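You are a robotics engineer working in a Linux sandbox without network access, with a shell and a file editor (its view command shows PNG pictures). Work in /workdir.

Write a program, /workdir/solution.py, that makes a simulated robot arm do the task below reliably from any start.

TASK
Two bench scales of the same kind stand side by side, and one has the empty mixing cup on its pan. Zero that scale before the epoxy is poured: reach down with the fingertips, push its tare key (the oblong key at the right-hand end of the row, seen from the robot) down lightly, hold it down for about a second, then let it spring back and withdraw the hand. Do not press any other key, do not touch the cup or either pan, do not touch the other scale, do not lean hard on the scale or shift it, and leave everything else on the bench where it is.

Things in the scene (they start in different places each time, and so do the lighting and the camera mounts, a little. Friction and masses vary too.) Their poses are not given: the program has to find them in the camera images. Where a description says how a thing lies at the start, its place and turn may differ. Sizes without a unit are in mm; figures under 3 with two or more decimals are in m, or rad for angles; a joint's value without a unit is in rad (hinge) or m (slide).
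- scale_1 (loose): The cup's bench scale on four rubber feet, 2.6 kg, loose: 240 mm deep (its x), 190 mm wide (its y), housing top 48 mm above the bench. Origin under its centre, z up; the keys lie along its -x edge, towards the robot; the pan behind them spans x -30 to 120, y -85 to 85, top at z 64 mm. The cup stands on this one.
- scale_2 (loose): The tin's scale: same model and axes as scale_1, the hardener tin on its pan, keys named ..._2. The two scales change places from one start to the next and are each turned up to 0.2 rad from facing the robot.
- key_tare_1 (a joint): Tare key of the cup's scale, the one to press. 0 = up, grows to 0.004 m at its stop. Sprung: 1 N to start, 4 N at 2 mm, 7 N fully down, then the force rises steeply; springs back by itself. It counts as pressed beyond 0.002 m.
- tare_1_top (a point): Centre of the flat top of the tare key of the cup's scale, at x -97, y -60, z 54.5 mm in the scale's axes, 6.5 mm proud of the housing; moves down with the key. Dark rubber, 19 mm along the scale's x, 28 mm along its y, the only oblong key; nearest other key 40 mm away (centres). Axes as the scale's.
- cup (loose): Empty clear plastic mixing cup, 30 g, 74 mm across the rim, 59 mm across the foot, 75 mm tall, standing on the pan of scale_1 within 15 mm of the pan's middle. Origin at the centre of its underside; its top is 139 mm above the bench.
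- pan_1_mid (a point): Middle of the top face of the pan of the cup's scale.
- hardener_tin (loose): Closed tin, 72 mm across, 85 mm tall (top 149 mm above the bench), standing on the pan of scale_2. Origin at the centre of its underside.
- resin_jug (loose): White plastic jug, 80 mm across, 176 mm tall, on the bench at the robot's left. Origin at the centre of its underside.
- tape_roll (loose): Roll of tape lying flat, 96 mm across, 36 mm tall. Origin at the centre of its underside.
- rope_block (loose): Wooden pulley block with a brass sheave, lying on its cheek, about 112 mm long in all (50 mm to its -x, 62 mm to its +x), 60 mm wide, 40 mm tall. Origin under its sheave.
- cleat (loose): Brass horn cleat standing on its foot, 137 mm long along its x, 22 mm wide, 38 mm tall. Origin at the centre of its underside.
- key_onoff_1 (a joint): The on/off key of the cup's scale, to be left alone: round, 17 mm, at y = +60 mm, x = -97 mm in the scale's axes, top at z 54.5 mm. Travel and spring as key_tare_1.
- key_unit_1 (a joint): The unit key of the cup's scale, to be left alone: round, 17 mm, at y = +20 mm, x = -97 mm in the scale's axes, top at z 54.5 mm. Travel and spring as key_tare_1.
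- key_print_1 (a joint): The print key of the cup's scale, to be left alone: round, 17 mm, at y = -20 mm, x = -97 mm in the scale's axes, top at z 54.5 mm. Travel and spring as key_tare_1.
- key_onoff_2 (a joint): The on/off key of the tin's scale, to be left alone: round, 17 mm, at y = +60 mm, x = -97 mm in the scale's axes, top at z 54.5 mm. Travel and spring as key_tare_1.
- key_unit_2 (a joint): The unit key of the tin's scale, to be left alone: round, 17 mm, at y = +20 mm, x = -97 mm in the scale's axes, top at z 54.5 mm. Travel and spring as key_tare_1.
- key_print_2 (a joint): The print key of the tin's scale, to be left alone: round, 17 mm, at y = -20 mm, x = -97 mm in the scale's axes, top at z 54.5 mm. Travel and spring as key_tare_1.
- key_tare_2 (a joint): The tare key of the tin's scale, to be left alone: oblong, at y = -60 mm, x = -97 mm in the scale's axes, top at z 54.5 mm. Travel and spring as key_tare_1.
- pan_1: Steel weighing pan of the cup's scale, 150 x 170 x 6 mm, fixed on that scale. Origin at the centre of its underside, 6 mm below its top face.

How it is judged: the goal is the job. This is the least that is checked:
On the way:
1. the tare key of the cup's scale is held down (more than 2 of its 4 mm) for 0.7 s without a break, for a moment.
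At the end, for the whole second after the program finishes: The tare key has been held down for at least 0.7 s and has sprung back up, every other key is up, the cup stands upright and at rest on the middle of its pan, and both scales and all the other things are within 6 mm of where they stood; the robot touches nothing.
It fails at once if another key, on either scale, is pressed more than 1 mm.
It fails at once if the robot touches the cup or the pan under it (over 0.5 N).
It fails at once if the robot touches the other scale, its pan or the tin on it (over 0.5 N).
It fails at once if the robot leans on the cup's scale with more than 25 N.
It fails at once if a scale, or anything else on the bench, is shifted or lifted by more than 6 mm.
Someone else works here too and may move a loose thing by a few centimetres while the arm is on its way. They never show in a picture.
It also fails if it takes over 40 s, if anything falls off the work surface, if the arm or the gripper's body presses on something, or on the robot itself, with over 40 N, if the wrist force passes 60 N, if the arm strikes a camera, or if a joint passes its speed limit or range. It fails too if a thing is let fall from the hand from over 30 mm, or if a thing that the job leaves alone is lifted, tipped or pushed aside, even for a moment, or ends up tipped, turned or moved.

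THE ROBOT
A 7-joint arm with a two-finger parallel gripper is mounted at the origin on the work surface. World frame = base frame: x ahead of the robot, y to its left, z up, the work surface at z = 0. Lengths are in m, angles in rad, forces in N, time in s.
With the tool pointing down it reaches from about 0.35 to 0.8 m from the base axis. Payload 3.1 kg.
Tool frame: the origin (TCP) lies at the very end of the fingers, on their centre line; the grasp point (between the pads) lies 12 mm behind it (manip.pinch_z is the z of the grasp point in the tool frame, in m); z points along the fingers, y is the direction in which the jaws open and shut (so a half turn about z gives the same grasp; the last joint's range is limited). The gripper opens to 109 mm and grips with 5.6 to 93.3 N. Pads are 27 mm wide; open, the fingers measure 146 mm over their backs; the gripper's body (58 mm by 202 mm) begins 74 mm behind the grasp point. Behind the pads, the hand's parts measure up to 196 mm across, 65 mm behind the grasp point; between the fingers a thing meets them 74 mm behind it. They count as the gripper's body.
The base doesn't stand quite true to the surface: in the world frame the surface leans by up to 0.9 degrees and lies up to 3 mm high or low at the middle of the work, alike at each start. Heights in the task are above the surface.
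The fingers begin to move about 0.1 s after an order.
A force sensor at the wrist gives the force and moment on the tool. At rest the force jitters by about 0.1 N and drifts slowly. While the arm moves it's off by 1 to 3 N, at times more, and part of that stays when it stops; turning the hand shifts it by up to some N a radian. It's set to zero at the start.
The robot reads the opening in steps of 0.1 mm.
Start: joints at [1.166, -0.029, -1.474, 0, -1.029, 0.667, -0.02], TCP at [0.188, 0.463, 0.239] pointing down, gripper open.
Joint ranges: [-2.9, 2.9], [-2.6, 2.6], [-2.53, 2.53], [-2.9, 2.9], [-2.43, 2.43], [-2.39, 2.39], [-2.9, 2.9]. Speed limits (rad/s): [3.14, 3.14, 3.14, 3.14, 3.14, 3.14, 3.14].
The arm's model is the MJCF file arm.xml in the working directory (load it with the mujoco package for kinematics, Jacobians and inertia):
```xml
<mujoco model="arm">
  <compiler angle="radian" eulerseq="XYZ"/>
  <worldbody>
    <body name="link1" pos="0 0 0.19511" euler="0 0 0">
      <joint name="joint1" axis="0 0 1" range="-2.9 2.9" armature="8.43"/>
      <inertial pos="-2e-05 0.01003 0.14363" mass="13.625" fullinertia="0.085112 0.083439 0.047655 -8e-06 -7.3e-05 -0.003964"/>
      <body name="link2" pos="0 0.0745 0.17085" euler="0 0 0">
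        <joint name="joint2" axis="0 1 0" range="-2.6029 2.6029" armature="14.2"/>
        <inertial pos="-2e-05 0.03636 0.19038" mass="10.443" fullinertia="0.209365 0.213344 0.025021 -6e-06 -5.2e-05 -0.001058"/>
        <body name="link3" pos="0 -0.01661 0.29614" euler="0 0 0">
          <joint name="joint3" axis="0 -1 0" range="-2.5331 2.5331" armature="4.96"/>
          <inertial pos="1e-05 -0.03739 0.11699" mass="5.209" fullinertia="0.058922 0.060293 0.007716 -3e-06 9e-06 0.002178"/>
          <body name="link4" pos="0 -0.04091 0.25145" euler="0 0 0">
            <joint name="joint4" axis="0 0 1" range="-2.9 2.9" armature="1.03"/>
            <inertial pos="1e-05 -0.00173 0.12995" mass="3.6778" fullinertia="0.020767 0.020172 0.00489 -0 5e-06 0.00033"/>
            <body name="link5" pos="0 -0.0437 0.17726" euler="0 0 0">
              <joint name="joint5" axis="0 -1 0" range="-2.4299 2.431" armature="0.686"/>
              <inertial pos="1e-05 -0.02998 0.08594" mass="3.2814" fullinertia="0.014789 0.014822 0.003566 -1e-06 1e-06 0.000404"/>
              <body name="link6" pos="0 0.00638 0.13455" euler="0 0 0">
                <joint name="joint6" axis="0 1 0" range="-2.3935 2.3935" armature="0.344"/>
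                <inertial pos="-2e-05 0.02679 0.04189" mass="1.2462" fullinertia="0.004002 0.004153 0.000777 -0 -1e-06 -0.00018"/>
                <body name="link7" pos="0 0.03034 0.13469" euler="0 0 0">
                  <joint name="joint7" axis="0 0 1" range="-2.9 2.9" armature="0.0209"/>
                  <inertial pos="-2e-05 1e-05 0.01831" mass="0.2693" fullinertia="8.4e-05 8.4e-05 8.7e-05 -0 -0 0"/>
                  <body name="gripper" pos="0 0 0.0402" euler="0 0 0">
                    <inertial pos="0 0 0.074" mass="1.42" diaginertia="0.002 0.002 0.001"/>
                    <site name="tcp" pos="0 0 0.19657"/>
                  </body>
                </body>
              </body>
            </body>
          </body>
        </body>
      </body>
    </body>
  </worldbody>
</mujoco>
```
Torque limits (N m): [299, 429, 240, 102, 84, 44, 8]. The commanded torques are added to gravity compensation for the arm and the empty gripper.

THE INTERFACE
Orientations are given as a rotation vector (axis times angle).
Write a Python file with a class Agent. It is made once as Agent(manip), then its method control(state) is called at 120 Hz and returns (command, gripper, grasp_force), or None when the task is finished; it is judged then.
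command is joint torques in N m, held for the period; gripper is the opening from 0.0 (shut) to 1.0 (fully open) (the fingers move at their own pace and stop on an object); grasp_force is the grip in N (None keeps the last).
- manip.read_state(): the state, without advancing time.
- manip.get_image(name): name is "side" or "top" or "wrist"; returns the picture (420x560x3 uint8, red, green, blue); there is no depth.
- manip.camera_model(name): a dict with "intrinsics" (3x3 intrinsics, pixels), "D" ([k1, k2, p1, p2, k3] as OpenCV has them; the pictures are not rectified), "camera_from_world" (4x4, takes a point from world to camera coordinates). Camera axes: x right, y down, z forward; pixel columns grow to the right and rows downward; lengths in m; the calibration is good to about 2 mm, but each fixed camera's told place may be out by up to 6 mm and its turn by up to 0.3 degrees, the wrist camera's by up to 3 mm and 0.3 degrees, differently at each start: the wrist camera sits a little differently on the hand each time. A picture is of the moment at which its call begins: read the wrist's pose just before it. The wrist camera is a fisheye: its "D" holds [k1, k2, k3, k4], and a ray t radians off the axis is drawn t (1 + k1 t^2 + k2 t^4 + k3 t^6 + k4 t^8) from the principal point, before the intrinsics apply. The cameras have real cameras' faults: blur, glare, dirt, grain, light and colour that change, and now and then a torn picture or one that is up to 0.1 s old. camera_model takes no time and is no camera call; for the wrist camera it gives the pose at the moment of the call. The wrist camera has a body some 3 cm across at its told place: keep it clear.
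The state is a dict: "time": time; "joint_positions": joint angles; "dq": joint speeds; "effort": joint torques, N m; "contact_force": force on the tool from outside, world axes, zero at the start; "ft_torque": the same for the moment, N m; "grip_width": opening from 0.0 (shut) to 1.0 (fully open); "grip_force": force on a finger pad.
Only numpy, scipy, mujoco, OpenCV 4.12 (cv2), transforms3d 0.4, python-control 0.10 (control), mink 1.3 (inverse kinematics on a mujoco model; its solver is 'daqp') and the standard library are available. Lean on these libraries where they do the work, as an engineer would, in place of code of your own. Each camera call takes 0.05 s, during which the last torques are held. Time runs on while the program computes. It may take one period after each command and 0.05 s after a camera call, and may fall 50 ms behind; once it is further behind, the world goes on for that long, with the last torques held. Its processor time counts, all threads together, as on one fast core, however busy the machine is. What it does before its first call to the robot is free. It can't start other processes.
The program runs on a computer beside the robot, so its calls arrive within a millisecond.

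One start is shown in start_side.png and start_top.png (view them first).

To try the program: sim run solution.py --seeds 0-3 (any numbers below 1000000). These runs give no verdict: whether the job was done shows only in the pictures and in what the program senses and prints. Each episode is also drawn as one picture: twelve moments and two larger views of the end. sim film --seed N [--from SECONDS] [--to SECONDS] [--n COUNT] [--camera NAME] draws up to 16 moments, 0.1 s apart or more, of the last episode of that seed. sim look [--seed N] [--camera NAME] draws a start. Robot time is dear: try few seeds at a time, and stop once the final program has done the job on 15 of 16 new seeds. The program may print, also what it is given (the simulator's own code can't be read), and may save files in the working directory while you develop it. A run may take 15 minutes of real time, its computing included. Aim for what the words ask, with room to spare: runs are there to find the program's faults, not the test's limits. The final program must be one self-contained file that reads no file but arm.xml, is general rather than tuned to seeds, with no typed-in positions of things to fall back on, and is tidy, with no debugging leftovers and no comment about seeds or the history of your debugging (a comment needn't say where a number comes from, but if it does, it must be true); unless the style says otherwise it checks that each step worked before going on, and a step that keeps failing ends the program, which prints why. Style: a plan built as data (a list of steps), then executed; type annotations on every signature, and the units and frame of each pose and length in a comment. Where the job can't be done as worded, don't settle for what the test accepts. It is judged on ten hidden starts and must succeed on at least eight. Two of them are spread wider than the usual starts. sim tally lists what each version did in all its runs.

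View /workdir/start_side.png

View /workdir/start_top.png

```bash
cd /workdir; ls -la; cat arm.xml | head -5; sim --help; nproc; python -V
```

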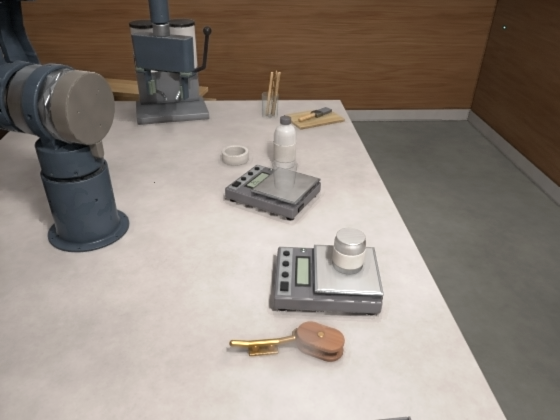

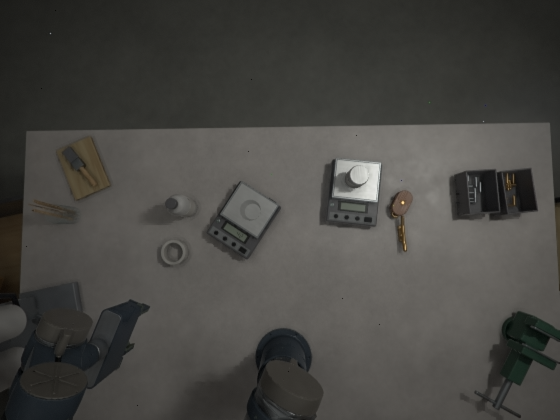

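```text
total 456
drwxr-xr-x  3 agent agent   4096 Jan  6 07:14 .
drwxr-xr-x 23 root  root    4096 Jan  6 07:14 ..
-rw-r--r--  1 agent agent   2431 Jan  1  1970 arm.xml
drwxr-xr-x  2 agent agent   4096 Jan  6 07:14 pics
-rw-r--r--  1 agent agent 240605 Jan  1  1970 start_side.png
-rw-r--r--  1 agent agent 208166 Jan  1  1970 start_top.png
<mujoco model="arm">
  <compiler angle="radian" eulerseq="XYZ"/>
  <worldbody>
    <body name="link1" pos="0 0 0.19511" euler="0 0 0">
      <joint name="joint1" axis="0 0 1" range="-2.9 2.9" armature="8.43"/>
usage: sim [-h] {run,look,film,tally} ...

positional arguments:
  {run,look,film,tally}

options:
  -h, --help            show this help message and exit
4
Python 3.13.15
```

```bash
cd /workdir; for c in run look film tally; do sim $c --help; done; ls pics; sim look --seed 1 --camera wrist; sim look --seed 2 --camera top
```

```text
usage: sim run [-h] [--seeds SEEDS] [--film] program

positional arguments:
  program

options:
  -h, --help     show this help message and exit
  --seeds SEEDS
  --film
usage: sim look [-h] [--seed SEED] [--camera CAMERA]

options:
  -h, --help       show this help message and exit
  --seed SEED
  --camera CAMERA
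usage: sim film [-h] [--seed SEED] [--from START] [--to STOP] [--n N]
                [--camera CAMERA]

options:
  -h, --help       show this help message and exit
  --seed SEED
  --from START
  --to STOP
  --n N
  --camera CAMERA
usage: sim tally [-h] [program]

positional arguments:
  program

options:
  -h, --help  show this help message and exit
picture: /workdir/pics/look_1.png
picture: /workdir/pics/look_2.png
```

View /workdir/pics/look_1.png

View /workdir/pics/look_2.png

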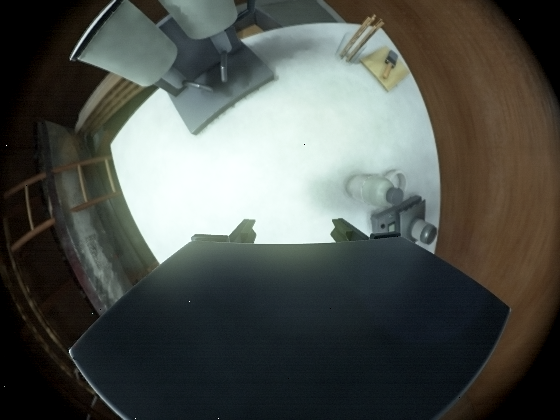

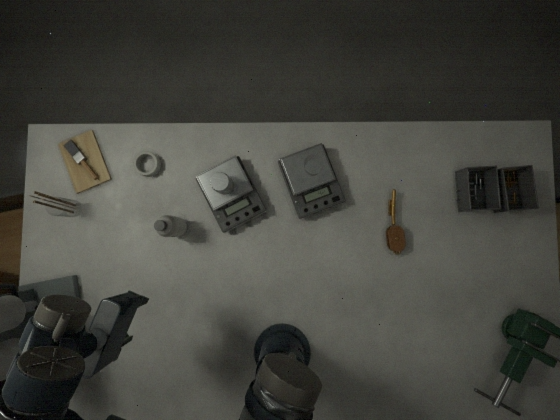

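```bash
cd /workdir; mkdir -p dev data; cat > dev/probe.py <<'E'
import numpy as np, pickle, time, os
class Agent:
    def __init__(s, manip): s.m=manip
    def control(s, st):
        d={'st':st}
        for n in ('top','side','wrist'):
            d[n]=([s.m.get_image(n) for _ in range(2)], s.m.camera_model(n))
        k=len([f for f in os.listdir('data') if f.startswith('p')])
        pickle.dump(d,open(f'data/p{k}_{int(abs(d["top"][1]["camera_from_world"][0][3])*1e6)}.pkl','wb'))
        np.set_printoptions(precision=4,suppress=True)
        if k==0:
            print(st, s.m.pinch_z, [a for a in dir(s.m) if a[0]!='_'])
        for n in ('top','side','wrist'):
            c=d[n][1]; print(n, np.array(c['intrinsics']).ravel(), c['D']); print(np.linalg.inv(c['camera_from_world'])[:3])
        return None
E
sim run dev/probe.py --seeds 0-1; ls data
```

```text
seed 0: ran (1.6 s)
  peaks (forces smoothed over 0.04 s; joint_speed as a share of its limit): {'wrist_N': 2.44, 'joint_speed': 0.04}
  printed:
    top [305.865    0.     279.6633   0.     305.865  215.7883   0.       0.
       1.    ] [0. 0. 0. 0. 0.]
    [[ 0.0111 -0.998   0.0615  0.4578]
     [-0.9999 -0.0108  0.0053 -0.0221]
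     [-0.0046 -0.0616 -0.9981  1.2204]]
    side [468.37   0.   279.5    0.   468.37 209.5    0.     0.     1.  ] [0. 0. 0. 0. 0.]
    [[ 0.9949 -0.0691  0.0734  0.4351]
     [-0.0989 -0.5287  0.843  -1.1003]
     [-0.0195 -0.846  -0.5328  0.7505]]
    wrist [133.4375   0.     280.375    0.     133.175  207.4437   0.       0.
       1.    ] [ 0.1013 -0.0175  0.      0.    ]
    [[ 0.9268 -0.3616 -0.1011  0.1924]
     [-0.3754 -0.8933 -0.247   0.5341]
     [-0.001   0.2669 -0.9637  0.4028]]
seed 1: ran (1.6 s)
  peaks (forces smoothed over 0.04 s; joint_speed as a share of its limit): {'wrist_N': 2.44, 'joint_speed': 0.04}
  printed:
    {'time': 0.0, 'joint_positions': array([ 1.1661, -0.0215, -1.4868,  0.0012, -1.0323,  0.667 , -0.02  ]), 'dq': array([-0.0008, -0.    ,  0.001 ,  0.0007,  0.0005,  0.0007,  0.0004]), 'effort': array([ -0.3718, -50.4623,  50.0587,  -2.353 ,   4.3322,   0.0984,
             0.0125]), 'contact_force': array([0., 0., 0.]), 'ft_torque': array([ 0.0022, -0.0051,  0.0015]), 'grip_force': 0.0, 'grip_width': 0.9996982995063083} -0.0115 ['MotionError', 'camera_model', 'get_image', 'pinch_z', 'read_state']
    top [305.865    0.     279.6633   0.     305.865  215.7883   0.       0.
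       1.    ] [0. 0. 0. 0. 0.]
    [[ 0.0145 -0.9978  0.0642  0.457 ]
     [-0.9997 -0.0158 -0.0204 -0.0013]
     [ 0.0213 -0.0639 -0.9977  1.2024]]
    side [468.37   0.   279.5    0.   468.37 209.5    0.     0.     1.  ] [0. 0. 0. 0. 0.]
    [[ 0.9977 -0.0461  0.0493  0.4516]
     [-0.0661 -0.5205  0.8513 -1.1028]
     [-0.0135 -0.8526 -0.5223  0.7462]]
    wrist [133.4375   0.     280.375    0.     133.175  207.4437   0.       0.
       1.    ] [ 0.1013 -0.0175  0.      0.    ]
    [[ 0.9268 -0.3616 -0.1011  0.1924]
     [-0.3754 -0.8933 -0.247   0.5341]
     [-0.001   0.2669 -0.9637  0.4028]]
2 run
p0_33584.pkl
p1_21519.pkl
```

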